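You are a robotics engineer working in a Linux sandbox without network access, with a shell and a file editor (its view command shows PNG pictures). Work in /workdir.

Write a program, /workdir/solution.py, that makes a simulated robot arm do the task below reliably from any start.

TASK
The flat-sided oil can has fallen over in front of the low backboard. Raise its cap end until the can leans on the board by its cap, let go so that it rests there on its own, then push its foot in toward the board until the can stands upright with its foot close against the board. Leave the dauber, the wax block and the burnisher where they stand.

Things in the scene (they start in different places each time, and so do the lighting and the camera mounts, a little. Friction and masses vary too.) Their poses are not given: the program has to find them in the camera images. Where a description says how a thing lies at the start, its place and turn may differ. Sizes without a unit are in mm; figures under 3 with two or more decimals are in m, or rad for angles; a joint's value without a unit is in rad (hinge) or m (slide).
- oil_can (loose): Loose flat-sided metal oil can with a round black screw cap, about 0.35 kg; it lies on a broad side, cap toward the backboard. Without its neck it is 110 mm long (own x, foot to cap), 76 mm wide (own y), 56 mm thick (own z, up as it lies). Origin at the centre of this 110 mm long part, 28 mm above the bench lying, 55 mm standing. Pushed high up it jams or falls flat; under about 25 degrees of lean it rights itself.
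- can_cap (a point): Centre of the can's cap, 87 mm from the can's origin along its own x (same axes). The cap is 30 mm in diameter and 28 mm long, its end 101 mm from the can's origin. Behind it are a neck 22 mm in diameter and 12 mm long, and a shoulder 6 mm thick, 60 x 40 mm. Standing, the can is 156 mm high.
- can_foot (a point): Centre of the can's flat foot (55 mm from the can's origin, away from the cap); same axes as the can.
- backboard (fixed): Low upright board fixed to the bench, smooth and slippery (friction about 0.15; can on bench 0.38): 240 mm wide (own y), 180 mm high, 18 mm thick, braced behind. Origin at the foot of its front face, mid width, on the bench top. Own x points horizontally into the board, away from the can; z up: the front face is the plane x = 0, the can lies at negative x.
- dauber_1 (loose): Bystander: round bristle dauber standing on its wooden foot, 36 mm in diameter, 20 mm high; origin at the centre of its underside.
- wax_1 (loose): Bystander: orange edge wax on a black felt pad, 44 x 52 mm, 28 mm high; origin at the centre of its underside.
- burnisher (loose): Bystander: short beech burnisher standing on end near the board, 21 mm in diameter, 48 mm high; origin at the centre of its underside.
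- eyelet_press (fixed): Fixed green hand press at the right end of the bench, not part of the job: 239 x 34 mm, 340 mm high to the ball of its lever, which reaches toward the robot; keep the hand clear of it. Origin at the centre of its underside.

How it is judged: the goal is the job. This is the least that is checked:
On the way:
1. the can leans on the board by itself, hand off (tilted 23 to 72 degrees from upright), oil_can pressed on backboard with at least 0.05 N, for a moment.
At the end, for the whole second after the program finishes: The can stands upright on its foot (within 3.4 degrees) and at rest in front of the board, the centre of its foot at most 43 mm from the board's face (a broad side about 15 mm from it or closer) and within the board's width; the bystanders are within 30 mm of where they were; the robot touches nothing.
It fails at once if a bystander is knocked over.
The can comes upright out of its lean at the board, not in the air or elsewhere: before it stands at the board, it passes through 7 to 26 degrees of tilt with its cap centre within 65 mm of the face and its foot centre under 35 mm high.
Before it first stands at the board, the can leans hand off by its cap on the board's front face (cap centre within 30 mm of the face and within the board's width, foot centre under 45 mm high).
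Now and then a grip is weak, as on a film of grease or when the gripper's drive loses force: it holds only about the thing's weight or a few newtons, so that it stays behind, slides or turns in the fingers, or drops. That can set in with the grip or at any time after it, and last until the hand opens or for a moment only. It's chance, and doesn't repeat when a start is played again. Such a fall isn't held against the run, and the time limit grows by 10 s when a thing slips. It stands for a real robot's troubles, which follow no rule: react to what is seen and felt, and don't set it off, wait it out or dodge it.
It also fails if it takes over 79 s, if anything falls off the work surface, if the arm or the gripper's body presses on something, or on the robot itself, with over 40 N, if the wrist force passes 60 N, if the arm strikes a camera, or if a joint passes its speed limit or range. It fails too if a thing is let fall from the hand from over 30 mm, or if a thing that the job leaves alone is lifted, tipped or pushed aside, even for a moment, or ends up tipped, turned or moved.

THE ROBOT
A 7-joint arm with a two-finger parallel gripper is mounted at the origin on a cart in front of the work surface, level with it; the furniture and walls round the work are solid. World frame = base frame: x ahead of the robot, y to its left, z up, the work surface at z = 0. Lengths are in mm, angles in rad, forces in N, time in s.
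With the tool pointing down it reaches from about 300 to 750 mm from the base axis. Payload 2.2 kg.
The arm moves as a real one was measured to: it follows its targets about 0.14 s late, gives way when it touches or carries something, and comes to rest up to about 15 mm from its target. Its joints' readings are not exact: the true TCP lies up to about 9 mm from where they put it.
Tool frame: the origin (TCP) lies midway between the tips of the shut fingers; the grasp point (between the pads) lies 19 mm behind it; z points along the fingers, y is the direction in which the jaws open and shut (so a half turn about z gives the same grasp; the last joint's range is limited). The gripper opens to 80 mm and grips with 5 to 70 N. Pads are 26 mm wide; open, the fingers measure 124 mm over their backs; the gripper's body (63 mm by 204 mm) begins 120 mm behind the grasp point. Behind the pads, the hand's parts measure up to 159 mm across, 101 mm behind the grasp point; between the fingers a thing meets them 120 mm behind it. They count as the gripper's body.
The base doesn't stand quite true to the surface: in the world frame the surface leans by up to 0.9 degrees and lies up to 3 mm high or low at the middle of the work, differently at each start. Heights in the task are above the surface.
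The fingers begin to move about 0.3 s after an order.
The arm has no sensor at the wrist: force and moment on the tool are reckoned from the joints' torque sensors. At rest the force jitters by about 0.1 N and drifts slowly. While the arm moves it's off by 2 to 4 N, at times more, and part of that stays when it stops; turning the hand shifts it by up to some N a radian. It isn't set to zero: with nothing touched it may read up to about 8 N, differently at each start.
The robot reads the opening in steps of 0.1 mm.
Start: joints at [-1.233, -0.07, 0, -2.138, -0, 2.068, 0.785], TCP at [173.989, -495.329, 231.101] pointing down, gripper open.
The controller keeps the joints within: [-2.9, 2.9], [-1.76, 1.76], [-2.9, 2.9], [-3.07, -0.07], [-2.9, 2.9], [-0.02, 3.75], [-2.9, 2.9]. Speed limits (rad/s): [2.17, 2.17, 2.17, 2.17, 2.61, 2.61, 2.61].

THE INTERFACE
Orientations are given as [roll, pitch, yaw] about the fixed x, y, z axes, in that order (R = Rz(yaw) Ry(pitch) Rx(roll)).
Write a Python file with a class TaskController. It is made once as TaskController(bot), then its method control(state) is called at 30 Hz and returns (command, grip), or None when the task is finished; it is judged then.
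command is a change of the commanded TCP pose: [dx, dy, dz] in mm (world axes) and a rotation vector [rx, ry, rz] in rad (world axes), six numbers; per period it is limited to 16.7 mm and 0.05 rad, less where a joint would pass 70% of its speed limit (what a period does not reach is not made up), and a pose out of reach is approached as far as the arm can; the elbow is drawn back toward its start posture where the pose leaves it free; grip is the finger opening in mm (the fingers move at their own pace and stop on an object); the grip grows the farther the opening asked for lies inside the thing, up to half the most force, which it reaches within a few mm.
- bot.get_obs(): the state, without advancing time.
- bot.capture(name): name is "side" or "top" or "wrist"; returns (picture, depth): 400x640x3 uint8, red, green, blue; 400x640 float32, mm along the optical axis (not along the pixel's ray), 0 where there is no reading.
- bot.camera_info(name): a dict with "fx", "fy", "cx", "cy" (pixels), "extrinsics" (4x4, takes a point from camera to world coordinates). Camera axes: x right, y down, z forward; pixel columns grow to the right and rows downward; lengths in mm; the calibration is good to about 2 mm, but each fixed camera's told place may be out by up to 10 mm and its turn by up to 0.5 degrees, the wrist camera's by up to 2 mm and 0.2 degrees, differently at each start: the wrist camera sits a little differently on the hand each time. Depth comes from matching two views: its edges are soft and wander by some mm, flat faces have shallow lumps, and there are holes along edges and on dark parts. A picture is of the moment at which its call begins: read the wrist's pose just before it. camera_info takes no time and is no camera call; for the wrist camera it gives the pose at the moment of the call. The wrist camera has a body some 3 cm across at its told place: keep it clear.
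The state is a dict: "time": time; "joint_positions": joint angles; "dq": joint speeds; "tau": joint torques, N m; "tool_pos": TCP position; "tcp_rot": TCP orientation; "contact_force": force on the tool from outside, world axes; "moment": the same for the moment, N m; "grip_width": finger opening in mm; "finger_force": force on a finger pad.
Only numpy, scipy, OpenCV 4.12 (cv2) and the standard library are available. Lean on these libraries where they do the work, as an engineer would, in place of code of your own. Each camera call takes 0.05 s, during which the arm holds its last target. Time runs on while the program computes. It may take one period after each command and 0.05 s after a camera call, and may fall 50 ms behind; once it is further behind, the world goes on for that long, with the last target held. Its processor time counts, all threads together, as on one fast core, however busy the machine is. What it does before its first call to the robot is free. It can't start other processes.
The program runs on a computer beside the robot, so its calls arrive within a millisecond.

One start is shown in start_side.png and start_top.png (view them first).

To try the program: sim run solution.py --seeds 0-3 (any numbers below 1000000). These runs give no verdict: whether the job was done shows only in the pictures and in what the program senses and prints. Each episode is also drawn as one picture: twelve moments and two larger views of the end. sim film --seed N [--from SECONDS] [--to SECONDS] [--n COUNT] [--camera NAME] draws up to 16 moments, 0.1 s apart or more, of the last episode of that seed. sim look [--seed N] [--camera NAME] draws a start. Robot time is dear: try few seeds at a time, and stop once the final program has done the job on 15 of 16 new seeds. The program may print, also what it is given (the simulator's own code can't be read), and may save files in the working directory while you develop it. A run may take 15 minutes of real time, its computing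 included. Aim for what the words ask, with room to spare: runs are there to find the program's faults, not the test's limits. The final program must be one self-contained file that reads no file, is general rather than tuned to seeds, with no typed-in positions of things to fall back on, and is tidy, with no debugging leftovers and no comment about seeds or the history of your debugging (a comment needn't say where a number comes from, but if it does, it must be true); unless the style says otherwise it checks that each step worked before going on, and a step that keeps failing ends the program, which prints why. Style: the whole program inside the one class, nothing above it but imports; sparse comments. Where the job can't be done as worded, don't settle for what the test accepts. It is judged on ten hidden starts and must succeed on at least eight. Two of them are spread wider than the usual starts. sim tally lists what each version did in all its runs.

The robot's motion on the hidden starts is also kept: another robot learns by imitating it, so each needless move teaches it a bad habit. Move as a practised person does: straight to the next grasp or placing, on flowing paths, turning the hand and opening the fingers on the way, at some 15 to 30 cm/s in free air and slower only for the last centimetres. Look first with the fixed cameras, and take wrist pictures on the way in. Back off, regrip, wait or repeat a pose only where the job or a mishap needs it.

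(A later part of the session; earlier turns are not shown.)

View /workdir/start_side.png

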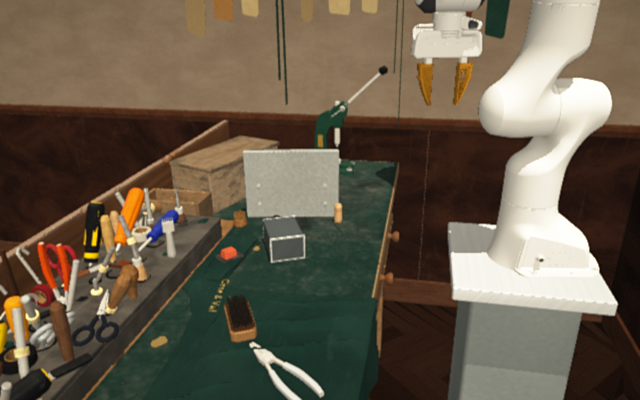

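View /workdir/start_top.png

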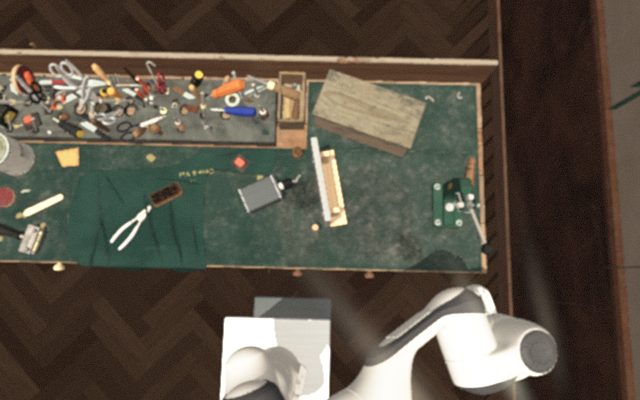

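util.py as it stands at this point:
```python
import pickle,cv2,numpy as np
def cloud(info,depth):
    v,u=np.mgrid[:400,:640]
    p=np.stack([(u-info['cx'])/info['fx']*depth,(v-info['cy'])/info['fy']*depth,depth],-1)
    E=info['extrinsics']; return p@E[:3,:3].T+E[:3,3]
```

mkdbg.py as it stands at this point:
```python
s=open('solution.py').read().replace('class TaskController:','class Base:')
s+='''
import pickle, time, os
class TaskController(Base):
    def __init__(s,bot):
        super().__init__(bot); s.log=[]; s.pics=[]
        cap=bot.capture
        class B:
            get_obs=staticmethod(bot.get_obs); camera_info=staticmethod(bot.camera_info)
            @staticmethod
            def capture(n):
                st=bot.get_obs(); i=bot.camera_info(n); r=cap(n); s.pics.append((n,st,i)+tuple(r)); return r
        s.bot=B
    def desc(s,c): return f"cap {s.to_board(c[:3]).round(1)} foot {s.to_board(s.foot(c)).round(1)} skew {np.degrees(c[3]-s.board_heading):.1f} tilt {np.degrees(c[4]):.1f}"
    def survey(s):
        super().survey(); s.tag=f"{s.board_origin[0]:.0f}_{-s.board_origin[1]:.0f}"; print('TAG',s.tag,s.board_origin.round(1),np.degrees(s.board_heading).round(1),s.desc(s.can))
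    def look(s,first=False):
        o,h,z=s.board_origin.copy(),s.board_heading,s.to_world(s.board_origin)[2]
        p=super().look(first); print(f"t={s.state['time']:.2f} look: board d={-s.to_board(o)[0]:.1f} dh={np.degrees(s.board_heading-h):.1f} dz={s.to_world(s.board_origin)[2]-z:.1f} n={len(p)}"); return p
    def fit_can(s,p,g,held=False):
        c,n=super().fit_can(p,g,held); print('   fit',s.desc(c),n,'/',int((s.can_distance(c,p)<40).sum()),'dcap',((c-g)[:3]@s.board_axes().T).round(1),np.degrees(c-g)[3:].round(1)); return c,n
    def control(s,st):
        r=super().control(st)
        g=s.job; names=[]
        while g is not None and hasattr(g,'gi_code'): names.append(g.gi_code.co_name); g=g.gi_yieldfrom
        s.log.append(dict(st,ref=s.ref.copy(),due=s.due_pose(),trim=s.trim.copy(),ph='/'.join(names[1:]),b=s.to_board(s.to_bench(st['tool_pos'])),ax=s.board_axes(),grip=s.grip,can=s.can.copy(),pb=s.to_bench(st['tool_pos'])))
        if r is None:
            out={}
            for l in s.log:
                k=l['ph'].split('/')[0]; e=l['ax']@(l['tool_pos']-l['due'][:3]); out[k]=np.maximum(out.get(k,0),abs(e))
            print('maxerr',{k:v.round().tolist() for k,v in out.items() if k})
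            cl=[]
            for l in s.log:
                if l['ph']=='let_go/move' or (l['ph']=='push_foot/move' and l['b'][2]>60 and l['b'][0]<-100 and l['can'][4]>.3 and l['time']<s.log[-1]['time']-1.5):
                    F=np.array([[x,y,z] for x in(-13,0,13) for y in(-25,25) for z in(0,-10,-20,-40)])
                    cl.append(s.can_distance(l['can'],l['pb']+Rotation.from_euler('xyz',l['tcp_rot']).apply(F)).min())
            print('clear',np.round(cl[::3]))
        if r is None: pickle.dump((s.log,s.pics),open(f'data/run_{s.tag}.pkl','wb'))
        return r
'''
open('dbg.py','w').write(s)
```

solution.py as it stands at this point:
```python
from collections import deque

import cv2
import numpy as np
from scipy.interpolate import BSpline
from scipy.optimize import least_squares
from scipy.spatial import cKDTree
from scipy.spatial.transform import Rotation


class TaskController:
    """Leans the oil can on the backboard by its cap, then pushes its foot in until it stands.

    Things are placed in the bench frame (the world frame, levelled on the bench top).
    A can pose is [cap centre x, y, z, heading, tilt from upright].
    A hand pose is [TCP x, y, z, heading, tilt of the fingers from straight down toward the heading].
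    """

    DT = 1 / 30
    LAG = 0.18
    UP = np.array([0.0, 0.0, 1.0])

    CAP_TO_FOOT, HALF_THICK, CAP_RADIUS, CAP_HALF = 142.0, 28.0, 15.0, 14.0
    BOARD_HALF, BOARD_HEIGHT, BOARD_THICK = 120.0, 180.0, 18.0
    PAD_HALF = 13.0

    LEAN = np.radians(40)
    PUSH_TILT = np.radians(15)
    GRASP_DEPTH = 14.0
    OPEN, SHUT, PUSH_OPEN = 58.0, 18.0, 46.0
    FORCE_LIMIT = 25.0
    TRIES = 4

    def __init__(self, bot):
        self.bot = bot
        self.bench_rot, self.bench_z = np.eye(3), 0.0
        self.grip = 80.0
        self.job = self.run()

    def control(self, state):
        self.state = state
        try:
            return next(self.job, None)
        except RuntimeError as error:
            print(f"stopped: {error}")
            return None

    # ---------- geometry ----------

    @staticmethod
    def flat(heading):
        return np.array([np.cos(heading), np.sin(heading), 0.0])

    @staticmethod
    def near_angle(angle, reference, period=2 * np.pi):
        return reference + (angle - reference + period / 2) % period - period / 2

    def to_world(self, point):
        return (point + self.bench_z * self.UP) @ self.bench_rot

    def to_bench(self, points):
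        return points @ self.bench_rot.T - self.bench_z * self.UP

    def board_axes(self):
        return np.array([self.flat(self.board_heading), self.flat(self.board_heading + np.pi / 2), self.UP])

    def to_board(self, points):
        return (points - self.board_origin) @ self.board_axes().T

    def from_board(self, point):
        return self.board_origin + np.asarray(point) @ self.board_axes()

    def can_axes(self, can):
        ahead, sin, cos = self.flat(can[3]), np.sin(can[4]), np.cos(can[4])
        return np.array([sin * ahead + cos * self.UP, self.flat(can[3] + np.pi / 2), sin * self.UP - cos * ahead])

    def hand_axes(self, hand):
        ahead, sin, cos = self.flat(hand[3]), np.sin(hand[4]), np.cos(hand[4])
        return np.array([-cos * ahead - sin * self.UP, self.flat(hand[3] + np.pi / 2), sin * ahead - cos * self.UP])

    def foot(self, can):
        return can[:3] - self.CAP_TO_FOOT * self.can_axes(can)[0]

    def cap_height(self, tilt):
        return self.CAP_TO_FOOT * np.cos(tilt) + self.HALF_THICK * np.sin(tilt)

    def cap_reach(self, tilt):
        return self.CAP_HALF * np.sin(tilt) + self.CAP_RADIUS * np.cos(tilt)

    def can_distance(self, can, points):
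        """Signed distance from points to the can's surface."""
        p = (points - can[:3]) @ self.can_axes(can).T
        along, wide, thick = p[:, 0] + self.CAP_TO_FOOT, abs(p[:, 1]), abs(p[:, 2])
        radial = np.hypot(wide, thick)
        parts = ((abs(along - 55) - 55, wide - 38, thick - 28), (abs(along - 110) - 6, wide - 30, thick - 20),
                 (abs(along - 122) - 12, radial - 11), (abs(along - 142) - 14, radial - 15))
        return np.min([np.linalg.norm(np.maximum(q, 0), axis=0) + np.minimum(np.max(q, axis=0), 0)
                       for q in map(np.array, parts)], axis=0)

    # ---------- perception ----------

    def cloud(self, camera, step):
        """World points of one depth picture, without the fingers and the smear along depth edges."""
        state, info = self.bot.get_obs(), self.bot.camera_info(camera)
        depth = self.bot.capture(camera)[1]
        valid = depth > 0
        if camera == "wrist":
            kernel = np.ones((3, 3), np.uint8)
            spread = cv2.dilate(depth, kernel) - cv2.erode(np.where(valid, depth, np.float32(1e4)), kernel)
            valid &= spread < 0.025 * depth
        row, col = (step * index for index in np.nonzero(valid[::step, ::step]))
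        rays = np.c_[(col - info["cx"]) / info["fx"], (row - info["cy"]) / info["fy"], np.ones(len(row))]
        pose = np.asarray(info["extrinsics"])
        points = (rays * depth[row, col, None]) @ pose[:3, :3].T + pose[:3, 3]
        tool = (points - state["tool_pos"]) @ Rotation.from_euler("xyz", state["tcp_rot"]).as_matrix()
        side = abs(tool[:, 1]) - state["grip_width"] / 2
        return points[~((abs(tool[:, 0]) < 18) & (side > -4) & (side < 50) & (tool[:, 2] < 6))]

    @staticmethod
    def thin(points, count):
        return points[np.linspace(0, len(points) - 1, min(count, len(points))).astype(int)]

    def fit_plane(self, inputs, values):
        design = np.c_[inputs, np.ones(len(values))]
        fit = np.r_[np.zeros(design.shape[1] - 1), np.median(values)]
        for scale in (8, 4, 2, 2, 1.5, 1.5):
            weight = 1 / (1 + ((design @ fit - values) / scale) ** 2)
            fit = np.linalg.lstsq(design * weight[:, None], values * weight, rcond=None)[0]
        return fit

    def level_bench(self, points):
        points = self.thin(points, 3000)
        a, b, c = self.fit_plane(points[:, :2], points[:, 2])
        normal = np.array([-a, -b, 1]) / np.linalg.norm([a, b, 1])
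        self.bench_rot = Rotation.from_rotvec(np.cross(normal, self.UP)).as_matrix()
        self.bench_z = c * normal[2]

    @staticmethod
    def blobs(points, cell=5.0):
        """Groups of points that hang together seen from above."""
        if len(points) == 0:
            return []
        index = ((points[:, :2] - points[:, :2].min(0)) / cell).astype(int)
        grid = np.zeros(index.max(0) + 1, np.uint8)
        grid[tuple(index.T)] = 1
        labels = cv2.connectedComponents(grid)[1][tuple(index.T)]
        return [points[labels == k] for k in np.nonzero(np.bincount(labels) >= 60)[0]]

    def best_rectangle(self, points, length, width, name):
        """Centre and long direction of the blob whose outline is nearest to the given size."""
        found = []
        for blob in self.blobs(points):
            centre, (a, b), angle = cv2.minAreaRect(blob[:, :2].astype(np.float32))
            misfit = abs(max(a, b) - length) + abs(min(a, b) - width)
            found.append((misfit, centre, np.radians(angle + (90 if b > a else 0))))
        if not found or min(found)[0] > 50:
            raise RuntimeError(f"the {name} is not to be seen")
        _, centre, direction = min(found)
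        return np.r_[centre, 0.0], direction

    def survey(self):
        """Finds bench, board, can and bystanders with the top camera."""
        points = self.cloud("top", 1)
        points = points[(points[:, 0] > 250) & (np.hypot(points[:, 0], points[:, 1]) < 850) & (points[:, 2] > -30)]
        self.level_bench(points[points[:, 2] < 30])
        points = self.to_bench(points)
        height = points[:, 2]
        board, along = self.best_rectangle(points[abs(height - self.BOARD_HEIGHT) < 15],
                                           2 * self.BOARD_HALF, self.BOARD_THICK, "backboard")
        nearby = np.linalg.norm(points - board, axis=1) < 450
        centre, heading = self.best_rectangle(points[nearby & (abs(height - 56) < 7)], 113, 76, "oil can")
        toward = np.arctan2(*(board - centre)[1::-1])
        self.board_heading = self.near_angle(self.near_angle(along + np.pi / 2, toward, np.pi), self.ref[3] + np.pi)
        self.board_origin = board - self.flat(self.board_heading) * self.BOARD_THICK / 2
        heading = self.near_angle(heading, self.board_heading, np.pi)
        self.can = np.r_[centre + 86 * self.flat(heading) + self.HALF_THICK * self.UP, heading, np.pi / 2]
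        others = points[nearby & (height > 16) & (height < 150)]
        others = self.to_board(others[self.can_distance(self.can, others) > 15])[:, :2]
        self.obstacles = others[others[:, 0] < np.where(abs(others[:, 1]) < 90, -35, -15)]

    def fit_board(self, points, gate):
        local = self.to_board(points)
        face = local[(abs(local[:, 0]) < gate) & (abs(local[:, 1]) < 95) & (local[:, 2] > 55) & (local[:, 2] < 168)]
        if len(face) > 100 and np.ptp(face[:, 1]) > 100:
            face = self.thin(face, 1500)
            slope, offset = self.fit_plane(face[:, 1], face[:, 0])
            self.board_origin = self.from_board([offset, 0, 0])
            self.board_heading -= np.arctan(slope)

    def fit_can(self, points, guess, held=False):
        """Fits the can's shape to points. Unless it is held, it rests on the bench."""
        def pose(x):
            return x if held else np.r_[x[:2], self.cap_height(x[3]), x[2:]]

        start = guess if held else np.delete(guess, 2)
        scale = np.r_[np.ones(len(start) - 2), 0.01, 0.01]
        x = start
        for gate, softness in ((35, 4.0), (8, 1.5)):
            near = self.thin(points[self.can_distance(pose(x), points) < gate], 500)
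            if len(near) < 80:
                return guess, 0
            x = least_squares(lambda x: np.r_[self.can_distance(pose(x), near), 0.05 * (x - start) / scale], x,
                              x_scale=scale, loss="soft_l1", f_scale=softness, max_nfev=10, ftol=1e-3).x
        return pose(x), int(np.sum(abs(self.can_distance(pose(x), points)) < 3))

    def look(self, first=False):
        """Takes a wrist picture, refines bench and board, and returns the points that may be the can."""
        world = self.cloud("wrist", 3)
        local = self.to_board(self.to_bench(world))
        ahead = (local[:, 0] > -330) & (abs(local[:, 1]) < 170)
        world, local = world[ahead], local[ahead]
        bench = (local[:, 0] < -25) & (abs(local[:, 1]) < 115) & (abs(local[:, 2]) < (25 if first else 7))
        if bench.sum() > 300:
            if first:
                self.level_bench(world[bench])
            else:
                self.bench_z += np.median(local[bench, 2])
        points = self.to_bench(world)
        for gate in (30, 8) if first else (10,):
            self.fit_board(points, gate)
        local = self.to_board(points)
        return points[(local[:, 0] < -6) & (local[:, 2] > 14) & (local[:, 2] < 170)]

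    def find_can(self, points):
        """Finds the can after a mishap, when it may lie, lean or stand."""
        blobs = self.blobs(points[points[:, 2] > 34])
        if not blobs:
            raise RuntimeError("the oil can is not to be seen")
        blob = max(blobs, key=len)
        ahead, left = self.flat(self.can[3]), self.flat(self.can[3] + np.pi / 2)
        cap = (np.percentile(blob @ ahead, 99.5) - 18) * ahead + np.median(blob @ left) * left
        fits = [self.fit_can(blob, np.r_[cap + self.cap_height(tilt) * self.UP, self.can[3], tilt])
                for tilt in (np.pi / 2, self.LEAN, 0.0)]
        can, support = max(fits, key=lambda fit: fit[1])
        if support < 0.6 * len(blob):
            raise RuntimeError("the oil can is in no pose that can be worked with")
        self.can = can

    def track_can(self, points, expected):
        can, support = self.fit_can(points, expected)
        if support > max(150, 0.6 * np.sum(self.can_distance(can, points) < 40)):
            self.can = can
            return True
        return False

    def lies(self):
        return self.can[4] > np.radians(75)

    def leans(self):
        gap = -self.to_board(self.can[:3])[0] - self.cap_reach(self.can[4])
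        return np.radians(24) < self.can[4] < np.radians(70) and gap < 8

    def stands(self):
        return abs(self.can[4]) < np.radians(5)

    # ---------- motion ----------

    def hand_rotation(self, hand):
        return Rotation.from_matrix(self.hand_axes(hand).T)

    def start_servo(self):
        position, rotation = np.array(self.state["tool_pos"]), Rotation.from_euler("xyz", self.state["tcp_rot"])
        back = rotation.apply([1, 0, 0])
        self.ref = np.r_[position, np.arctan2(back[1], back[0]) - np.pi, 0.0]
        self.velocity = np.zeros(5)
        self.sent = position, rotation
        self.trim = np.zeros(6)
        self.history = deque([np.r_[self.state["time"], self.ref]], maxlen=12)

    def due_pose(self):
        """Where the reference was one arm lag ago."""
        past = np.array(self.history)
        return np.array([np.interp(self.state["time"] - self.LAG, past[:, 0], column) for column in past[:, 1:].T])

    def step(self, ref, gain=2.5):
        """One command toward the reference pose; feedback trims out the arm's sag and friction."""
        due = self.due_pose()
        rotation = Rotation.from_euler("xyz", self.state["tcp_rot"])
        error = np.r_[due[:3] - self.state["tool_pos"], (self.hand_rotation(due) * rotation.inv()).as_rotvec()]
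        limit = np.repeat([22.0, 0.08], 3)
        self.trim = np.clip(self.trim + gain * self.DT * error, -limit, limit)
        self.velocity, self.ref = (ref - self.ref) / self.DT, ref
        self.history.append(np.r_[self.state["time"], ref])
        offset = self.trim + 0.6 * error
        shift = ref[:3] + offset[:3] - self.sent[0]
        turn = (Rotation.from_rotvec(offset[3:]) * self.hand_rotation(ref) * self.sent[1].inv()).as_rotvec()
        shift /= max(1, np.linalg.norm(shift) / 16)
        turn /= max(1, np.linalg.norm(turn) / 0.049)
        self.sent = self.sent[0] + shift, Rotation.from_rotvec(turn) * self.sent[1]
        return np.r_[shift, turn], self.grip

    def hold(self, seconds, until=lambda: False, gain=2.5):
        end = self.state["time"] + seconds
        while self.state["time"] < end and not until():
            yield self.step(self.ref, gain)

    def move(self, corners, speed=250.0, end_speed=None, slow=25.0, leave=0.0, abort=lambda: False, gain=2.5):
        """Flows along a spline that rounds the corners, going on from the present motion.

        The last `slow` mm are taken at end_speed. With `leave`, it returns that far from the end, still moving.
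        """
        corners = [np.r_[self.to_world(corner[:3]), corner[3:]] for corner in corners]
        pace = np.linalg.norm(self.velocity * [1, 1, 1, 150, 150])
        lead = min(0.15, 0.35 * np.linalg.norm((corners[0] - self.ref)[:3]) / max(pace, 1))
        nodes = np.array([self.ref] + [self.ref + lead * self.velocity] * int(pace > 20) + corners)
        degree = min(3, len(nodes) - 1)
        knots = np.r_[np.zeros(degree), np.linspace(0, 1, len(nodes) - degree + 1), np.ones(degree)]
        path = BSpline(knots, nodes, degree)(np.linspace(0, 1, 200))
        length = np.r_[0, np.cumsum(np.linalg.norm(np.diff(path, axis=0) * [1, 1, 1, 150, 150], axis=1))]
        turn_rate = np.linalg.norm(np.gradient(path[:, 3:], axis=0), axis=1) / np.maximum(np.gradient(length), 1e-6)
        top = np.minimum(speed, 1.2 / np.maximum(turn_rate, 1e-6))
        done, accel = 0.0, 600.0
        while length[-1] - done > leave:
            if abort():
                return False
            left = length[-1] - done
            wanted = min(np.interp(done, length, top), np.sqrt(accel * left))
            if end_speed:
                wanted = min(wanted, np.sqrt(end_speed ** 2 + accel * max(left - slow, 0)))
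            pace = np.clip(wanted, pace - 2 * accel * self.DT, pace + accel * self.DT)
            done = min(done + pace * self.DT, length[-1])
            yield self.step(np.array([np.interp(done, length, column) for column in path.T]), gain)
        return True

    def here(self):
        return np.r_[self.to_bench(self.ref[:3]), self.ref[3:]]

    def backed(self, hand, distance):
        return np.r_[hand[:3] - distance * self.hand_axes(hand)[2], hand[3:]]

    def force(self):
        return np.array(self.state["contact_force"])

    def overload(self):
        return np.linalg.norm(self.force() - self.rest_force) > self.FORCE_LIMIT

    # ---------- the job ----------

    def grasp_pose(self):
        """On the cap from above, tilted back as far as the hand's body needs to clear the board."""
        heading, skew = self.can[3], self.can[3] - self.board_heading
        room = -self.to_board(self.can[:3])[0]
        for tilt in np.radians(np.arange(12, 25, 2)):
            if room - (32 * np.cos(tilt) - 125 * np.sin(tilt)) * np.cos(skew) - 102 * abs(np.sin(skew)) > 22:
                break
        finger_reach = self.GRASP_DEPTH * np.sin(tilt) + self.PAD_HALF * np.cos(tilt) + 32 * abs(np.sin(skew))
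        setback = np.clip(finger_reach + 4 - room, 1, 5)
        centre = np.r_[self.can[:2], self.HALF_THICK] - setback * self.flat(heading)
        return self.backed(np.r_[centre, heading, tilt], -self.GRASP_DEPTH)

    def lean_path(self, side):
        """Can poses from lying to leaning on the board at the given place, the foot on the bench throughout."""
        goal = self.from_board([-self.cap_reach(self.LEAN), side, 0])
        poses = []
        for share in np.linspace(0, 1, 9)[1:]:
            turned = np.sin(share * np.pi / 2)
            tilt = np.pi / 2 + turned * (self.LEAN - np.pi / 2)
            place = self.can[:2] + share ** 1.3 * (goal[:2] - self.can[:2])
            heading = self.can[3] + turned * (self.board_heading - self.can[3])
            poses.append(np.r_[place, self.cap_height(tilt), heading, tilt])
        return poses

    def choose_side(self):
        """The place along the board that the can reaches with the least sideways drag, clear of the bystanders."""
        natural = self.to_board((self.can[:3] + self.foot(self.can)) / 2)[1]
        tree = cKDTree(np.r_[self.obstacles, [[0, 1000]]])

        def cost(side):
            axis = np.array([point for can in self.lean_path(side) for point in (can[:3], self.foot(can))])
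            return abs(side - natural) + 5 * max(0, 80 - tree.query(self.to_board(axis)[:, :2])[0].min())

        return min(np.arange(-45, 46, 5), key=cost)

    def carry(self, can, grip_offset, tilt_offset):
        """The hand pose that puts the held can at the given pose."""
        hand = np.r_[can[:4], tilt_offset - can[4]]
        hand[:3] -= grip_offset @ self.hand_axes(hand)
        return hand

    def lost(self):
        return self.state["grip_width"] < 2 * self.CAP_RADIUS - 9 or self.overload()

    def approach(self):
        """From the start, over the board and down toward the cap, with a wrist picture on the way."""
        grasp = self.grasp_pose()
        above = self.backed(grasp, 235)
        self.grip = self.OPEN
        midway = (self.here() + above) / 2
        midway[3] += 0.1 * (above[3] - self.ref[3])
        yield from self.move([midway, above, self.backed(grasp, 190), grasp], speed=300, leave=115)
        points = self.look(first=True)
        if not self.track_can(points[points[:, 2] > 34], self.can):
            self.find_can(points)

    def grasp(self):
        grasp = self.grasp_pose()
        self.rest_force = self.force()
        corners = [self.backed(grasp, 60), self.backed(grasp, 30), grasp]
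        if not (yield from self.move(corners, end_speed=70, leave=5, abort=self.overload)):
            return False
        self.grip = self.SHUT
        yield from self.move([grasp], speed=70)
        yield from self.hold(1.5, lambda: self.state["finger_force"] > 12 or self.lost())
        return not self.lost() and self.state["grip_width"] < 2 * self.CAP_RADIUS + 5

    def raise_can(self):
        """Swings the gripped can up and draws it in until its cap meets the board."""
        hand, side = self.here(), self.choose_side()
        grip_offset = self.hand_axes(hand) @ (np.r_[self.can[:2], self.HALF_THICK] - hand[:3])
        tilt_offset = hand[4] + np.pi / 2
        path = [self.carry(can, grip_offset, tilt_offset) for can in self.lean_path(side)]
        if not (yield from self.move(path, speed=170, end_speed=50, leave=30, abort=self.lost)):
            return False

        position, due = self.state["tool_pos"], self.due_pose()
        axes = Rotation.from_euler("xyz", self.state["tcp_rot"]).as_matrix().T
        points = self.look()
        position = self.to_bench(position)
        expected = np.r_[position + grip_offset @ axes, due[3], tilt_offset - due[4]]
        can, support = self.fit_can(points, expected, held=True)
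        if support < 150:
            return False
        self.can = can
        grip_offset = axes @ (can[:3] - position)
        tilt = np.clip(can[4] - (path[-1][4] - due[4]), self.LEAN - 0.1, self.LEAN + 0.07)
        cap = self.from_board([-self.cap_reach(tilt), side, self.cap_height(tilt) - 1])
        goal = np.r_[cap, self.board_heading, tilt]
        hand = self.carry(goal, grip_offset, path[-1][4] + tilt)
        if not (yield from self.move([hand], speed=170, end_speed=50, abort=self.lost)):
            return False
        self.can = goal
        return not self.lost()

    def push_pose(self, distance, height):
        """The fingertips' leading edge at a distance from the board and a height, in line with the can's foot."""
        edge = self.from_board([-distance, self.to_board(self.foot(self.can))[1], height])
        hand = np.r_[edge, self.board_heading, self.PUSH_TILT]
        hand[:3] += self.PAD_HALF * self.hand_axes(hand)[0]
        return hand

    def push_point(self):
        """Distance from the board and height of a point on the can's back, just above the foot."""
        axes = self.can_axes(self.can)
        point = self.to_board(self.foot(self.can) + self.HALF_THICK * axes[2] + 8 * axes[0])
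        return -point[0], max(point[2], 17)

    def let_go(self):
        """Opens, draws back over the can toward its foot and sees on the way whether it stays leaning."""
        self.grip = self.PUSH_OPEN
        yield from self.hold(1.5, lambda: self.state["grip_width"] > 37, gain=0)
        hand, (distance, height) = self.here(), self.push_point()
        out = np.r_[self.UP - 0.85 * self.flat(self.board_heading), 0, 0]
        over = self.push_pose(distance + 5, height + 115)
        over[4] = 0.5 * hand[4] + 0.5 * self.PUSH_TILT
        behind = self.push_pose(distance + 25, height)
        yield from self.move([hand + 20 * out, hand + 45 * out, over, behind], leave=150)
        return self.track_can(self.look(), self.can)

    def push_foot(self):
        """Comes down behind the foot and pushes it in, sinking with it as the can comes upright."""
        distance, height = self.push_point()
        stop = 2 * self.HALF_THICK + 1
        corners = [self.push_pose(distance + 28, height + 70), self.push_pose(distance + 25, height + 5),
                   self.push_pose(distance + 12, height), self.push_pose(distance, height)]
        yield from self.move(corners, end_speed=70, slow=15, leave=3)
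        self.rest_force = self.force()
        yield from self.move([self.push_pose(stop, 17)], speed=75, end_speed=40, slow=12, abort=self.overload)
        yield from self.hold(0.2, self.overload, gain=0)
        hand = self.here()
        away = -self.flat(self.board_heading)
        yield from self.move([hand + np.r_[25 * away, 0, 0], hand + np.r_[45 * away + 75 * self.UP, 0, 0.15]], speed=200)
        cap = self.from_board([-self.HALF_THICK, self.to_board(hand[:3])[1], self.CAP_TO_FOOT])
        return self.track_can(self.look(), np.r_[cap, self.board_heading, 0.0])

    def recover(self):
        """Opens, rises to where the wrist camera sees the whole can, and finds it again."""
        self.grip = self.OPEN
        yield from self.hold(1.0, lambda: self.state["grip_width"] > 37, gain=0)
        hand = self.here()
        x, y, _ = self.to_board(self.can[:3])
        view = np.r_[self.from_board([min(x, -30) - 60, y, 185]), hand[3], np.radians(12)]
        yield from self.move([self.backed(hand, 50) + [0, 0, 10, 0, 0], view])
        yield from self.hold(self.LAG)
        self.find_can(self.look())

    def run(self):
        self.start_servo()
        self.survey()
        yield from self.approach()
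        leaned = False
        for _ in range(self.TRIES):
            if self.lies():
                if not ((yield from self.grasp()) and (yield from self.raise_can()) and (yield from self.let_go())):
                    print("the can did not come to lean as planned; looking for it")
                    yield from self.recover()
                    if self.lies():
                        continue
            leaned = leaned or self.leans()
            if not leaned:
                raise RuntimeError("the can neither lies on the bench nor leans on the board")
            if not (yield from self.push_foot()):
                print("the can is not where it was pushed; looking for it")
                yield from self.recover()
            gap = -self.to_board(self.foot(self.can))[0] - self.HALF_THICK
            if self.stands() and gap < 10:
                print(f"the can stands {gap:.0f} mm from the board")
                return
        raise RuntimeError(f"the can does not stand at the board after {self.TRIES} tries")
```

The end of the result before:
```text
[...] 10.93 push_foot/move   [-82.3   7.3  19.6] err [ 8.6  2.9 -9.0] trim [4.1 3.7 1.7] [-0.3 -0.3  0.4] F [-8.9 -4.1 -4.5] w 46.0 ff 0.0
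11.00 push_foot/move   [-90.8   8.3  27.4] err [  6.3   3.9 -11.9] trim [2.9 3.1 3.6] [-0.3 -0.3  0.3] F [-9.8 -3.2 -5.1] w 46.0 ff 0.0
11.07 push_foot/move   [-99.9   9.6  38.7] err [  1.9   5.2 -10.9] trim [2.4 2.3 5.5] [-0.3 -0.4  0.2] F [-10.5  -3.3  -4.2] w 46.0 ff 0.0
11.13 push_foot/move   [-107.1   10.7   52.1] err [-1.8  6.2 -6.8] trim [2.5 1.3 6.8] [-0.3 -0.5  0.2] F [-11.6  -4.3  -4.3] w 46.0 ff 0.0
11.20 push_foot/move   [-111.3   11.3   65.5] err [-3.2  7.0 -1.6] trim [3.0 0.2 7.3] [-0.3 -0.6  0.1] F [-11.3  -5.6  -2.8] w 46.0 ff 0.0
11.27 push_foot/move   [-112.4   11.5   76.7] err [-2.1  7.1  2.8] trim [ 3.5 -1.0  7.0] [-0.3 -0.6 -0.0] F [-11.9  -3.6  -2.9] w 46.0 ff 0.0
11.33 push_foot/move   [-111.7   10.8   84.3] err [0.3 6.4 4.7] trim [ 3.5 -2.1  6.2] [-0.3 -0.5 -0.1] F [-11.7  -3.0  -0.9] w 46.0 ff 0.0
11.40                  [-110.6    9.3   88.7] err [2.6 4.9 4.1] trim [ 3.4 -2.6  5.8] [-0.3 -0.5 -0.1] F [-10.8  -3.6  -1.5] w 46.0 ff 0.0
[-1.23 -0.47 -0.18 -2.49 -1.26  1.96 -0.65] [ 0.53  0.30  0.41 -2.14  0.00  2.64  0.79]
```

```bash
cd /workdir; python3 - <<'E'
s=open('solution.py').read()
def rep(a,b):
    global s
    assert a in s,a
    s=s.replace(a,b)
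rep("FORCE_LIMIT = 25.0","FORCE_LIMIT = 20.0")
rep("        self.grip = 80.0\n","        self.board_doubt = 40.0\n        self.grip = self.OPEN\n")
rep("        self.grip = self.OPEN\n        midway","        midway")
rep("            self.board_heading -= np.arctan(slope)\n","            self.board_heading -= np.arctan(slope)\n            self.board_doubt = 10.0\n")
rep("for gate in (30, 8) if first else (10,):","for gate in (self.board_doubt, 8):")
rep('''        points = self.look(first=True)
        if not self.track_can(points[points[:, 2] > 34], self.can):
            self.find_can(points)
''','''        # The top camera's error is common to board and can, so each corrects the other.
        surveyed = self.to_board(self.can[:3])
        points = self.look(first=True)
        self.can[:3] = self.from_board(surveyed)
        if not self.track_can(points[points[:, 2] > 34], self.can):
            self.find_can(points)
        self.board_origin = self.from_board([0, self.to_board(self.can[:3])[1] - surveyed[1], 0])
''')
rep('''yield from self.hold(1.5, lambda: self.state["finger_force"] > 12 or self.lost())
''','''yield from self.hold(1.5, lambda: self.state["grip_width"] < 2 * self.CAP_RADIUS + 1)
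''')
rep('''        self.grip = self.PUSH_OPEN
        yield from self.hold(1.5, lambda: self.state["grip_width"] > 37, gain=0)
''','''        if not (yield from self.open_hand()):
            return False
''')
rep('''        return self.track_can(self.look(), self.can)
''','''        return self.track_can(self.look(), self.can) and self.leans()
''')
rep('''    def let_go(self):''','''    def open_hand(self):
        def free():
            return self.state["grip_width"] > 2 * self.CAP_RADIUS + 5

        self.grip = self.OPEN
        yield from self.hold(1.5, free, gain=0)
        return free()

    def let_go(self):''')
rep('''        self.grip = self.OPEN
        yield from self.hold(1.0, lambda: self.state["grip_width"] > 37, gain=0)
''','''        if not (yield from self.open_hand()):
            raise RuntimeError("the fingers do not open")
''')
rep("return -point[0], max(point[2], 17)","return -point[0], np.clip(point[2], 17, 44)")
rep('''        yield from self.move(corners, end_speed=70, slow=15, leave=3)
        self.rest_force''','''        corners[0][4] += 0.3 * (self.ref[4] - self.PUSH_TILT)
        self.grip, self.rest_force = self.PUSH_OPEN, self.force()
        if not (yield from self.move(corners, end_speed=70, slow=15, leave=3, abort=self.overload)):
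            return False
        self.rest_force''')
rep("and gap < 8","and gap < 12")
open('solution.py','w').write(s)
s=open('mkdbg.py').read()
rep("open('dbg.py','w')","""import sys
if len(sys.argv)>1: s+='''
    MODES=%s
    def step(s,ref,gain=2.5):
        c,g=super().step(ref,gain)
        if not hasattr(s,'inj'): s.inj=0
        m=s.MODES.get(s.tag[:2]+'_'+s.tag.split('_')[1][:-1]) or s.MODES.get('*')
        if m and g==s.SHUT and s.inj<2:
            b=s.to_board(s.to_bench(s.state['tool_pos']))
            if s.inj==0 and eval(m[0]): s.inj=1; s.t0=s.state['time']; print('INJECT',m,s.t0)
            if s.inj==1:
                if s.state['time']-s.t0<m[2]: g=m[1]
                else: s.inj=2
        elif s.inj==1: s.inj=2
        return c,g
'''%sys.argv[1]
open('dbg.py','w')""")
open('mkdbg.py','w').write(s)
E
python3 mkdbg.py '{"51_12":("b[2]>16 and s.state[\"grip_width\"]<30",38,.3),"44_13":("b[2]>95",38,.3),"51_24":("True",29.6,9),"50_24":("True",29.6,9)}'; sim run dbg.py --seeds 4-6
```

```text
seed 4: ran (17.57 s)
  peaks (forces smoothed over 0.04 s; joint_speed as a share of its limit): {'wrist_N': 5.04, 'joint_speed': 0.33}
  printed:
    TAG 516_127 [ 515.8 -127.1    0. ] -96.6 cap [-105.3  -22.7   28. ] foot [-241.6   17.    28. ] skew -16.2 tilt 90.0
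    t=2.92 look: board d=6.7 dh=-1.2 dz=6.5 n=2563
       fit cap [-103.5   -6.4   28.3] foot [-243.4   17.6   28. ] skew -9.7 tilt 89.9 2101 / 2101 dcap [ 1.8 16.3  0.3] [ 5.3 -0.1]
    INJECT ('b[2]>16 and s.state["grip_width"]<30', 38, 0.3) 4.8
    the can did not come to lean as planned; looking for it
    t=7.73 look: board d=-0.2 dh=-0.1 dz=0.5 n=2879
       fit cap [-78.4 -23.5  28.3] foot [-219.7   -9.8   28. ] skew -5.5 tilt 89.9 1438 / 1438 dcap [52.6 -0.2  0.3] [ 4.1 -0.1]
       fit cap [-105.4  -31.5  120.5] foot [-201.6   -4.2   19.7] skew -15.9 tilt 44.8 287 / 1438 dcap [25.6 -8.2 -6.3] [-6.2  4.8]
       fit cap [-126.7  -34.1  143.8] foot [-169.4  -28.7    8.5] skew -7.2 tilt 17.7 193 / 1438 dcap [  4.3 -10.8   1.8] [ 2.4 17.7]
    t=10.92 look: board d=-0.8 dh=0.3 dz=-0.1 n=6870
       fit cap [-49.8 -21.1 109.1] foot [-162.5  -17.6   22.7] skew -1.8 tilt 52.5 6367 / 6367 dcap [-1.5 -0.5 -1.1] [-0.4  2.4]
    t=12.77 look: board d=0.3 dh=-0.0 dz=0.4 n=3556
       fit cap [-20.1 -13.4 121.3] foot [-119.2  -13.9   19.5] skew 0.3 tilt 44.2 3270 / 3270 dcap [ 0.7  1.6 -1.5] [0.3 1.8]
    t=16.22 look: board d=-0.0 dh=0.0 dz=-0.8 n=2279
       fit cap [-30.3 -11.9 142.1] foot [-30.6 -11.9   0.1] skew -0.4 tilt 0.1 1906 / 1908 dcap [-2.3  2.   0.1] [-0.4  0.1]
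    the can stands 3 mm from the board
    maxerr {'approach': [6.0, 7.0, 5.0], 'grasp': [5.0, 4.0, 8.0], 'raise_can': [5.0, 5.0, 7.0], 'recover': [7.0, 8.0, 9.0], 'let_go': [4.0, 5.0, 6.0], 'push_foot': [9.0, 5.0, 11.0]}
    clear [ 8.  8.  8.  7.  4. 12. 18. 38. 65. 66. 63. 58. 53. 46. 36.]
seed 5: ran (18.12 s)
  peaks (forces smoothed over 0.04 s; joint_speed as a share of its limit): {'wrist_N': 2.97, 'joint_speed': 0.43}
  printed:
    TAG 448_131 [ 447.8 -130.6    0. ] -93.1 cap [-124.2  -38.1   28. ] foot [-260.6    1.1   28. ] skew -16.0 tilt 90.0
    t=2.85 look: board d=-0.0 dh=0.0 dz=5.4 n=2333
       fit cap [-120.7  -27.7   28.7] foot [-259.3    3.3   28. ] skew -12.6 tilt 89.7 2140 / 2141 dcap [ 3.5 10.4  0.7] [ 3.4 -0.3]
    INJECT ('b[2]>95', 38, 0.3) 5.4333
    t=5.67 look: board d=2.8 dh=1.9 dz=0.1 n=6902
       fit cap [-65.1 -28.3 116.6] foot [-170.5  -22.1   21.6] skew -3.4 tilt 48.0 6544 / 6544 dcap [-1.2 -0.7 -0.1] [0.1 2. ]
    the can did not come to lean as planned; looking for it
    t=8.35 look: board d=0.8 dh=-0.3 dz=-0.1 n=1755
       fit cap [-21.8 -27.2  28.6] foot [-163.6  -19.2   28. ] skew -3.2 tilt 89.8 1368 / 1368 dcap [53.3 -0.5  0.6] [-0.1 -0.2]
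       fit cap [-46.  -17.6 118.2] foot [-148.8  -14.5   20.3] skew -1.7 tilt 46.4 292 / 1368 dcap [29.1  9.1 -8.6] [1.4 6.4]
       fit cap [-67.3 -37.  143.2] foot [-114.4  -33.7    9.3] skew -4.1 tilt 19.4 187 / 1368 dcap [  7.8 -10.4   1.2] [-1.  19.4]
    t=11.47 look: board d=-1.1 dh=0.3 dz=-0.2 n=6953
       fit cap [-21.1 -30.2 107.6] foot [-135.4  -27.6   23.3] skew -1.3 tilt 53.6 6604 / 6604 dcap [-2.  -0.7 -2.7] [-0.1 -0.4]
    t=13.35 look: board d=0.3 dh=-0.1 dz=0.4 n=3499
       fit cap [-20.4 -23.9 124.6] foot [-115.   -24.8   18.6] skew 0.5 tilt 41.7 3172 / 3172 dcap [ 0.3  1.1 -1.7] [0.5 2.1]
    t=16.77 look: board d=-0.0 dh=0.0 dz=-0.2 n=2241
       fit cap [-29.5 -24.7 142. ] foot [-29.5 -24.7   0. ] skew -0.2 tilt 0.0 1942 / 1942 dcap [-1.5  0.1  0. ] [-0.2  0. ]
    the can stands 2 mm from the board
    maxerr {'approach': [6.0, 9.0, 5.0], 'grasp': [3.0, 3.0, 6.0], 'raise_can': [4.0, 5.0, 9.0], 'recover': [6.0, 8.0, 9.0], 'let_go': [4.0, 6.0, 9.0], 'push_foot': [7.0, 7.0, 13.0]}
    clear [ 8.  8.  7.  5.  4. 11. 20. 38. 63. 65. 61. 58. 55. 50. 41. 31.]
seed 6: ran (18.2 s)
  peaks (forces smoothed over 0.04 s; joint_speed as a share of its limit): {'wrist_N': 5.19, 'joint_speed': 0.54}
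  printed:
    TAG 510_249 [ 510.  -249.1    0. ] -86.9 cap [-86.6   0.9  28. ] foot [-228.1   12.9   28. ] skew -4.9 tilt 90.0
    t=2.85 look: board d=4.8 dh=-1.7 dz=0.3 n=2236
       fit cap [-88.8  -1.9  28.2] foot [-230.    13.1   28. ] skew -6.1 tilt 89.9 2048 / 2048 dcap [-2.2 -2.7  0.2] [-2.9 -0.1]
    INJECT ('True', 29.6, 9) 3.7333
    t=5.57 look: board d=-3.6 dh=0.2 dz=-0.7 n=1847
       fit cap [-60.7  -2.6 125. ] foot [-135.2   -1.6    4.1] skew -0.8 tilt 31.7 479 / 1285 dcap [-10.7  -5.2   6.6] [  0.4 -17.4]
    t=7.45 look: board d=0.5 dh=-0.1 dz=0.4 n=1022
       fit cap [-56.9   5.6 137.2] foot [-127.    11.4   13.9] skew -4.7 tilt 29.7 262 / 673 dcap [-36.1  -4.4   5.1] [-4.8 -4.6]
    the can did not come to lean as planned; looking for it
    t=8.53 look: board d=-0.0 dh=0.0 dz=0.3 n=1755
       fit cap [-85.1   1.9  28.4] foot [-226.    19.3   28. ] skew -7.1 tilt 89.9 1582 / 1582 dcap [10.4 -5.8  0.4] [-7.2 -0.1]
       fit cap [-168.8    1.2  132.5] foot [-145.3   21.3   -6.1] skew 40.6 tilt -12.6 271 / 1582 dcap [-73.4  -6.6   5.7] [ 40.5 -52.6]
       fit cap [-43.9  75.9  28.3] foot [-164.3    0.6   28. ] skew 32.0 tilt 89.9 857 / 1578 dcap [  51.5   68.2 -113.7] [31.9 89.9]
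    t=11.65 look: board d=-0.5 dh=0.1 dz=-0.7 n=6688
       fit cap [-53.5   1.6 115.2] foot [-160.3    4.7   21.8] skew -1.6 tilt 48.8 6127 / 6127 dcap [-1.8 -0.4 -1. ] [-0.2 -0.3]
    t=13.47 look: board d=0.3 dh=-0.1 dz=0.3 n=3599
       fit cap [-19.9   9.7 125.9] foot [-112.5    8.6   18.3] skew 0.6 tilt 40.7 3238 / 3239 dcap [ 0.8 -0.3 -0.2] [0.6 0.9]
    t=16.85 look: board d=-0.0 dh=0.0 dz=0.3 n=2228
       fit cap [-30.   11.8 141.9] foot [-29.5  11.8  -0.1] skew 0.2 tilt -0.2 1901 / 1902 dcap [-2.   3.1 -0.1] [ 0.2 -0.2]
    the can stands 2 mm from the board
    maxerr {'approach': [5.0, 8.0, 6.0], 'grasp': [6.0, 3.0, 7.0], 'raise_can': [4.0, 5.0, 10.0], 'let_go': [6.0, 9.0, 10.0], 'recover': [7.0, 9.0, 12.0], 'push_foot': [7.0, 8.0, 13.0]}
    clear [ 5.  4.  3.  1.  0. -0. 15. 30.  9.  9.  7.  5.  6. 16. 32. 62. 63. 61.
     59. 55. 49. 39.]
seed 4 drawn, picture: /workdir/pics/film_23_4.png
seed 5 drawn, picture: /workdir/pics/film_23_5.png
seed 6 drawn, picture: /workdir/pics/film_23_6.png
3 run
```

```bash
cd /workdir; python3 - <<'E'
s=open('solution.py').read()
def rep(a,b):
    global s
    assert a in s,a
    s=s.replace(a,b)
rep('''    def track_can(self, points, expected):
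        can, support = self.fit_can(points, expected)
        if support > max(150, 0.6 *''','''    def track_can(self, points, expected, held=False):
        can, support = self.fit_can(points, expected, held)
        if support > max(150, 0.7 *''')
rep('''        can, support = self.fit_can(points, expected, held=True)
        if support < 150:
            return False
        self.can = can
        grip_offset = axes @ (can[:3] - position)
        tilt = np.clip(can[4] -''','''        if not self.track_can(points, expected, held=True):
            return False
        grip_offset = axes @ (self.can[:3] - position)
        tilt = np.clip(self.can[4] -''')
rep('''        self.can = np.r_[centre + 86 * self.flat(heading) + self.HALF_THICK * self.UP, heading, np.pi / 2]
''','''        rough = np.r_[centre + 86 * self.flat(heading) + self.HALF_THICK * self.UP, heading, np.pi / 2]
        self.can = self.fit_can(points[nearby & (height > 34) & (height < 70)], rough)[0]
''')
rep("(local[:, 2] > 55) & (local[:, 2] < 168)","(local[:, 2] > 20) & (local[:, 2] < 168)")
rep('''        self.board_origin = self.from_board([0, self.to_board(self.can[:3])[1] - surveyed[1], 0])
''','''        ahead, left, _ = self.to_board(self.can[:3]) - surveyed
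        self.board_origin = self.from_board([ahead if self.board_doubt > 10 else 0, left, 0])
''')
open('solution.py','w').write(s)
E
cat > t3.py <<'E'
from util import *
import solution,glob,time
class Bot:
    def get_obs(s): return s.p[1]
    def camera_info(s,n): return s.p[2]
    def capture(s,n): return s.p[3:]
I=[]
for f in sorted(glob.glob('data/run_*')):
    L,P=pickle.load(open(f,'rb'));b=Bot();c=solution.TaskController(b);b.p=P[0];c.state=P[0][1];c.start_servo();t=time.process_time();c.survey();t=time.process_time()-t
    a=c.can.copy();h=c.board_heading;sv=c.to_board(a[:3]);b.p=P[1];t2=time.process_time();p=c.look(True);c.can[:3]=c.from_board(sv);ok=c.track_can(p[p[:,2]>34],c.can);t2=time.process_time()-t2
    loc=c.to_board(c.to_bench(c.cloud('wrist',3)));m=(abs(loc[:,0])<8)&(abs(loc[:,1])<95)&(loc[:,2]>20)&(loc[:,2]<168)
    A=L[-1]['ax'];print(f,round(t,3),round(t2,3),ok,c.board_doubt,m.sum(),'dyaw',np.degrees(c.can[3]-a[3]).round(1),'tilt',np.degrees(a[4]).round(1),(c.to_board(c.can[:3])-sv).round(1),'board yaw vs final',np.degrees(np.arcsin(A[1]@c.flat(c.board_heading))).round(1))
    I.append(cv2.resize(P[1][3][...,::-1],None,fx=.6,fy=.6))
I+=[I[0]*0]*3
cv2.imwrite('w.png',np.vstack([np.hstack(I[:4]),np.hstack(I[4:8])]))
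E
OMP_NUM_THREADS=1 python3 t3.py
```

View /workdir/w.png

```text
data/run_448_131.pkl 0.044 0.015 True 10.0 1192 dyaw 1.6 tilt 91.2 [-0.1  8.8  3.7] board yaw vs final -0.3
data/run_486_45.pkl 0.032 0.012 True 10.0 1499 dyaw -1.0 tilt 91.3 [ 2.2 -1.8  3.8] board yaw vs final -0.1
data/run_493_111.pkl 0.029 0.015 True 10.0 1599 dyaw -0.4 tilt 91.7 [ 1.4 -4.4  4.8] board yaw vs final -0.2
data/run_495_182.pkl 0.03 0.011 True 10.0 1606 dyaw 1.8 tilt 90.3 [2.5 5.1 1.9] board yaw vs final -0.1
data/run_510_249.pkl 0.034 0.011 True 10.0 2078 dyaw -3.3 tilt 90.2 [ 0.2 -4.7  0.6] board yaw vs final -0.1
data/run_516_127.pkl 0.029 0.013 True 10.0 1530 dyaw 3.5 tilt 92.1 [ 2.4 12.2  5.5] board yaw vs final -0.1
data/run_547_46.pkl 0.03 0.011 True 10.0 1626 dyaw -0.2 tilt 91.5 [1.2 0.5 4. ] board yaw vs final -0.3
```

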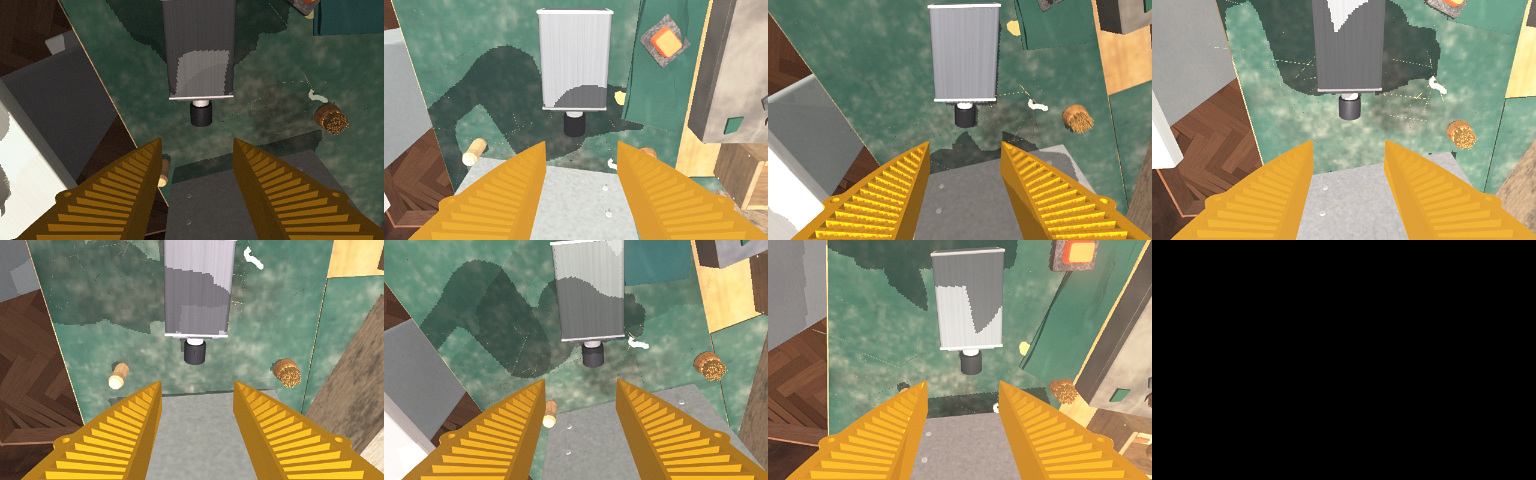

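```bash
cd /workdir; sed -i 's/np.ptp(face\[:, 1\]) > 100/np.ptp(face[:, 1]) > 75/' solution.py; python3 mkdbg.py '{"51_8":("b[0]>-52",38,.3),"51_7":("b[0]>-36",38,.3),"55_16":("b[2]>30 and s.state[\"grip_width\"]<29",28.9,9)}'; sim run dbg.py --seeds 7-9
```

```text
seed 7: ran (18.7 s)
  peaks (forces smoothed over 0.04 s; joint_speed as a share of its limit): {'wrist_N': 3.5, 'joint_speed': 0.38}
  printed:
       fit cap [-115.    25.5   25.6] foot [-253.4   -6.    28. ] skew 12.8 tilt 91.0 756 / 1033 dcap [-0.5 -2.5 -2.4] [-2.4  1. ]
    TAG 514_83 [513.6 -83.    0. ] -94.0 cap [-115.    25.5   25.6] foot [-253.4   -6.    28. ] skew 12.8 tilt 91.0
    t=3.22 look: board d=6.9 dh=0.8 dz=3.2 n=3410
       fit cap [-114.5   29.    28.5] foot [-253.4   -0.7   28. ] skew 12.1 tilt 89.8 2166 / 2169 dcap [0.5 3.5 3. ] [ 0.  -1.2]
    INJECT ('b[0]>-52', 38, 0.3) 5.9667
    t=6.03 look: board d=-2.7 dh=0.2 dz=0.3 n=6933
       fit cap [-57.7  12.3 113.9] foot [-165.3    9.9   21.2] skew 1.3 tilt 49.3 6453 / 6453 dcap [-2.9 -0.7 -3.1] [0.1 3.5]
    t=7.95 look: board d=0.3 dh=-0.0 dz=0.2 n=2178
       fit cap [-18.   11.2  28.6] foot [-160.     7.7   28. ] skew 1.4 tilt 89.8 1861 / 1862 dcap [  2.8   6.2 -92.7] [ 1.4 46.3]
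    the can did not come to lean as planned; looking for it
    t=9.03 look: board d=2.3 dh=-0.1 dz=-0.6 n=2194
       fit cap [-14.6  13.5  28.4] foot [-156.6   13.    28. ] skew 0.2 tilt 89.8 1487 / 1490 dcap [53.3  2.3  0.4] [-1.3 -0.2]
       fit cap [-39.3  -1.4 118.9] foot [-141.3    0.3   20.1] skew -0.9 tilt 45.9 315 / 1490 dcap [ 28.6 -12.6  -7.8] [-2.4  5.9]
       fit cap [-109.4   21.7  130.4] foot [-73.8  21.3  -7. ] skew -0.6 tilt -14.5 193 / 1484 dcap [-41.5  10.5 -11.6] [ -2.1 -14.5]
    t=12.08 look: board d=-2.6 dh=0.1 dz=0.0 n=7759
       fit cap [-19.9   7.2 103.6] foot [-136.9    7.8   23. ] skew -0.3 tilt 55.4 7076 / 7076 dcap [-3.2 -1.3 -1.9] [-0.2  1.8]
    t=13.93 look: board d=0.2 dh=-0.0 dz=0.7 n=3558
       fit cap [-20.1  12.7 123.4] foot [-116.4   11.    19. ] skew 1.0 tilt 42.7 3184 / 3184 dcap [ 0.6  2.7 -0.1] [1.  0.9]
    t=17.35 look: board d=-0.0 dh=0.0 dz=-0.5 n=2679
       fit cap [-29.    9.6 142.1] foot [-29.2   9.6   0.1] skew -0.1 tilt 0.1 1883 / 1883 dcap [-1.  -1.3  0.1] [-0.1  0.1]
    the can stands 1 mm from the board
    maxerr {'approach': [5.0, 9.0, 5.0], 'grasp': [4.0, 5.0, 8.0], 'raise_can': [5.0, 6.0, 9.0], 'let_go': [5.0, 6.0, 8.0], 'recover': [10.0, 9.0, 11.0], 'push_foot': [6.0, 5.0, 12.0]}
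    clear [ 7.  7.  6.  6.  6. 13. 19. 39.  7.  7.  6.  4.  5. 15. 29. 61. 66. 63.
     58. 55. 51. 42. 31.]
seed 8: ran (17.97 s)
  peaks (forces smoothed over 0.04 s; joint_speed as a share of its limit): {'wrist_N': 6.08, 'joint_speed': 0.53}
  printed:
       fit cap [-92.   -7.4  26.1] foot [-233.5    3.9   28. ] skew -4.6 tilt 90.8 726 / 982 dcap [-1.7  1.  -1.9] [-0.4  0.8]
    TAG 516_78 [515.9 -77.6   0. ] -75.2 cap [-92.   -7.4  26.1] foot [-233.5    3.9   28. ] skew -4.6 tilt 90.8
    t=3.12 look: board d=4.8 dh=-0.4 dz=-1.1 n=2156
       fit cap [-94.5  -6.7  28.7] foot [-236.2    1.8   28. ] skew -3.5 tilt 89.7 1973 / 1973 dcap [-2.5  0.6  2.6] [ 0.7 -1. ]
    t=5.87 look: board d=-3.0 dh=0.4 dz=0.8 n=6924
       fit cap [-52.9 -11.3 115.5] foot [-159.5  -10.3   21.8] skew -0.5 tilt 48.7 6329 / 6329 dcap [-2.2 -2.5 -0.9] [0.4 0.7]
    INJECT ('b[0]>-36', 38, 0.3) 5.95
    t=7.22 look: board d=0.4 dh=-0.1 dz=0.1 n=2193
       fit cap [-5.5  2.4 28.9] foot [-147.3   -4.9   28. ] skew 2.9 tilt 89.6 1830 / 1832 dcap [ 15.3   7.4 -96. ] [ 2.9 48.9]
    the can did not come to lean as planned; looking for it
    t=8.30 look: board d=2.5 dh=-0.2 dz=-0.9 n=1726
       fit cap [-15.4   5.   28.6] foot [-157.3   -1.2   28. ] skew 2.5 tilt 89.7 1446 / 1447 dcap [51.7  4.6  0.6] [-0.6 -0.3]
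       fit cap [-38.1   9.5 118.8] foot [-140.2    8.2   20.1] skew 0.7 tilt 46.0 295 / 1447 dcap [29.1  9.  -8. ] [-2.4  6. ]
       fit cap [-65.2  -7.9 144.5] foot [-100.4  -12.3    7. ] skew 7.1 tilt 14.5 193 / 1446 dcap [ 2.  -8.4  2.5] [ 4.  14.5]
    t=11.35 look: board d=-3.0 dh=0.2 dz=0.6 n=7744
       fit cap [-19.5  -1.  106.8] foot [-134.5   -3.1   23.5] skew 1.0 tilt 54.1 7117 / 7117 dcap [-2.1 -0.2 -0.2] [0.6 0.4]
    t=13.20 look: board d=0.2 dh=-0.0 dz=0.4 n=3540
       fit cap [-20.3   0.6 124.4] foot [-115.1   -0.2   18.7] skew 0.5 tilt 41.9 3194 / 3194 dcap [ 0.4  0.6 -0.9] [0.5 1.5]
    t=16.62 look: board d=-0.0 dh=0.0 dz=-0.5 n=2237
       fit cap [-28.   1. 142.] foot [-28.2   1.    0. ] skew -0.3 tilt 0.1 1906 / 1906 dcap [0.  1.2 0. ] [-0.3  0.1]
    the can stands 0 mm from the board
    maxerr {'approach': [6.0, 8.0, 5.0], 'grasp': [5.0, 5.0, 6.0], 'raise_can': [4.0, 4.0, 11.0], 'let_go': [8.0, 7.0, 10.0], 'recover': [10.0, 8.0, 13.0], 'push_foot': [8.0, 8.0, 13.0]}
    clear [ 7.  8.  8.  6.  4.  9. 18.  6.  7.  6.  6.  5.  8. 17. 36. 62. 63. 61.
     58. 55. 50. 42. 32.]
seed 9: ran (12.58 s)
  peaks (forces smoothed over 0.04 s; joint_speed as a share of its limit): {'wrist_N': 3.38, 'joint_speed': 0.53}
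  printed:
       fit cap [-102.3   32.    26.5] foot [-240.9    1.4   28. ] skew 12.5 tilt 90.6 674 / 989 dcap [-0.6  0.6 -1.5] [-1.1  0.6]
    TAG 557_163 [ 557.4 -162.6    0. ] -76.2 cap [-102.3   32.    26.5] foot [-240.9    1.4   28. ] skew 12.5 tilt 90.6
    t=3.28 look: board d=7.7 dh=0.2 dz=6.3 n=2481
       fit cap [-102.2   26.3   28.6] foot [-240.3   -6.8   28. ] skew 13.5 tilt 89.8 2189 / 2189 dcap [ 0.1 -5.7  2.1] [ 1.3 -0.8]
    INJECT ('b[2]>30 and s.state["grip_width"]<29', 28.9, 9) 5.3333
    t=6.03 look: board d=-2.5 dh=0.2 dz=0.4 n=6697
       fit cap [-56.2  16.9 118.6] foot [-160.5   13.7   22.3] skew 1.8 tilt 47.3 6126 / 6126 dcap [-0.1  0.6 -0.6] [-0.  -0.3]
    t=7.78 look: board d=0.2 dh=0.0 dz=-0.0 n=3620
       fit cap [-20.5  15.6 123.9] foot [-116.1   16.6   18.8] skew -0.6 tilt 42.3 3257 / 3257 dcap [ 0.2  0.6 -2.2] [-0.6  2.6]
    t=11.23 look: board d=-0.0 dh=0.0 dz=-0.2 n=2226
       fit cap [-29.4  17.  142. ] foot [-29.5  17.    0. ] skew -0.1 tilt 0.0 1898 / 1898 dcap [-1.4  0.4  0. ] [-0.1  0. ]
    the can stands 1 mm from the board
    maxerr {'approach': [6.0, 8.0, 5.0], 'grasp': [6.0, 3.0, 8.0], 'raise_can': [4.0, 8.0, 10.0], 'let_go': [4.0, 9.0, 8.0], 'push_foot': [7.0, 11.0, 12.0]}
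    clear [ 9. 10. 10.  7.  5. 11. 20. 57. 62. 63. 62. 60. 56. 47. 34.]
seed 7 drawn, picture: /workdir/pics/film_26_7.png
seed 8 drawn, picture: /workdir/pics/film_26_8.png
seed 9 drawn, picture: /workdir/pics/film_26_9.png
3 run
```

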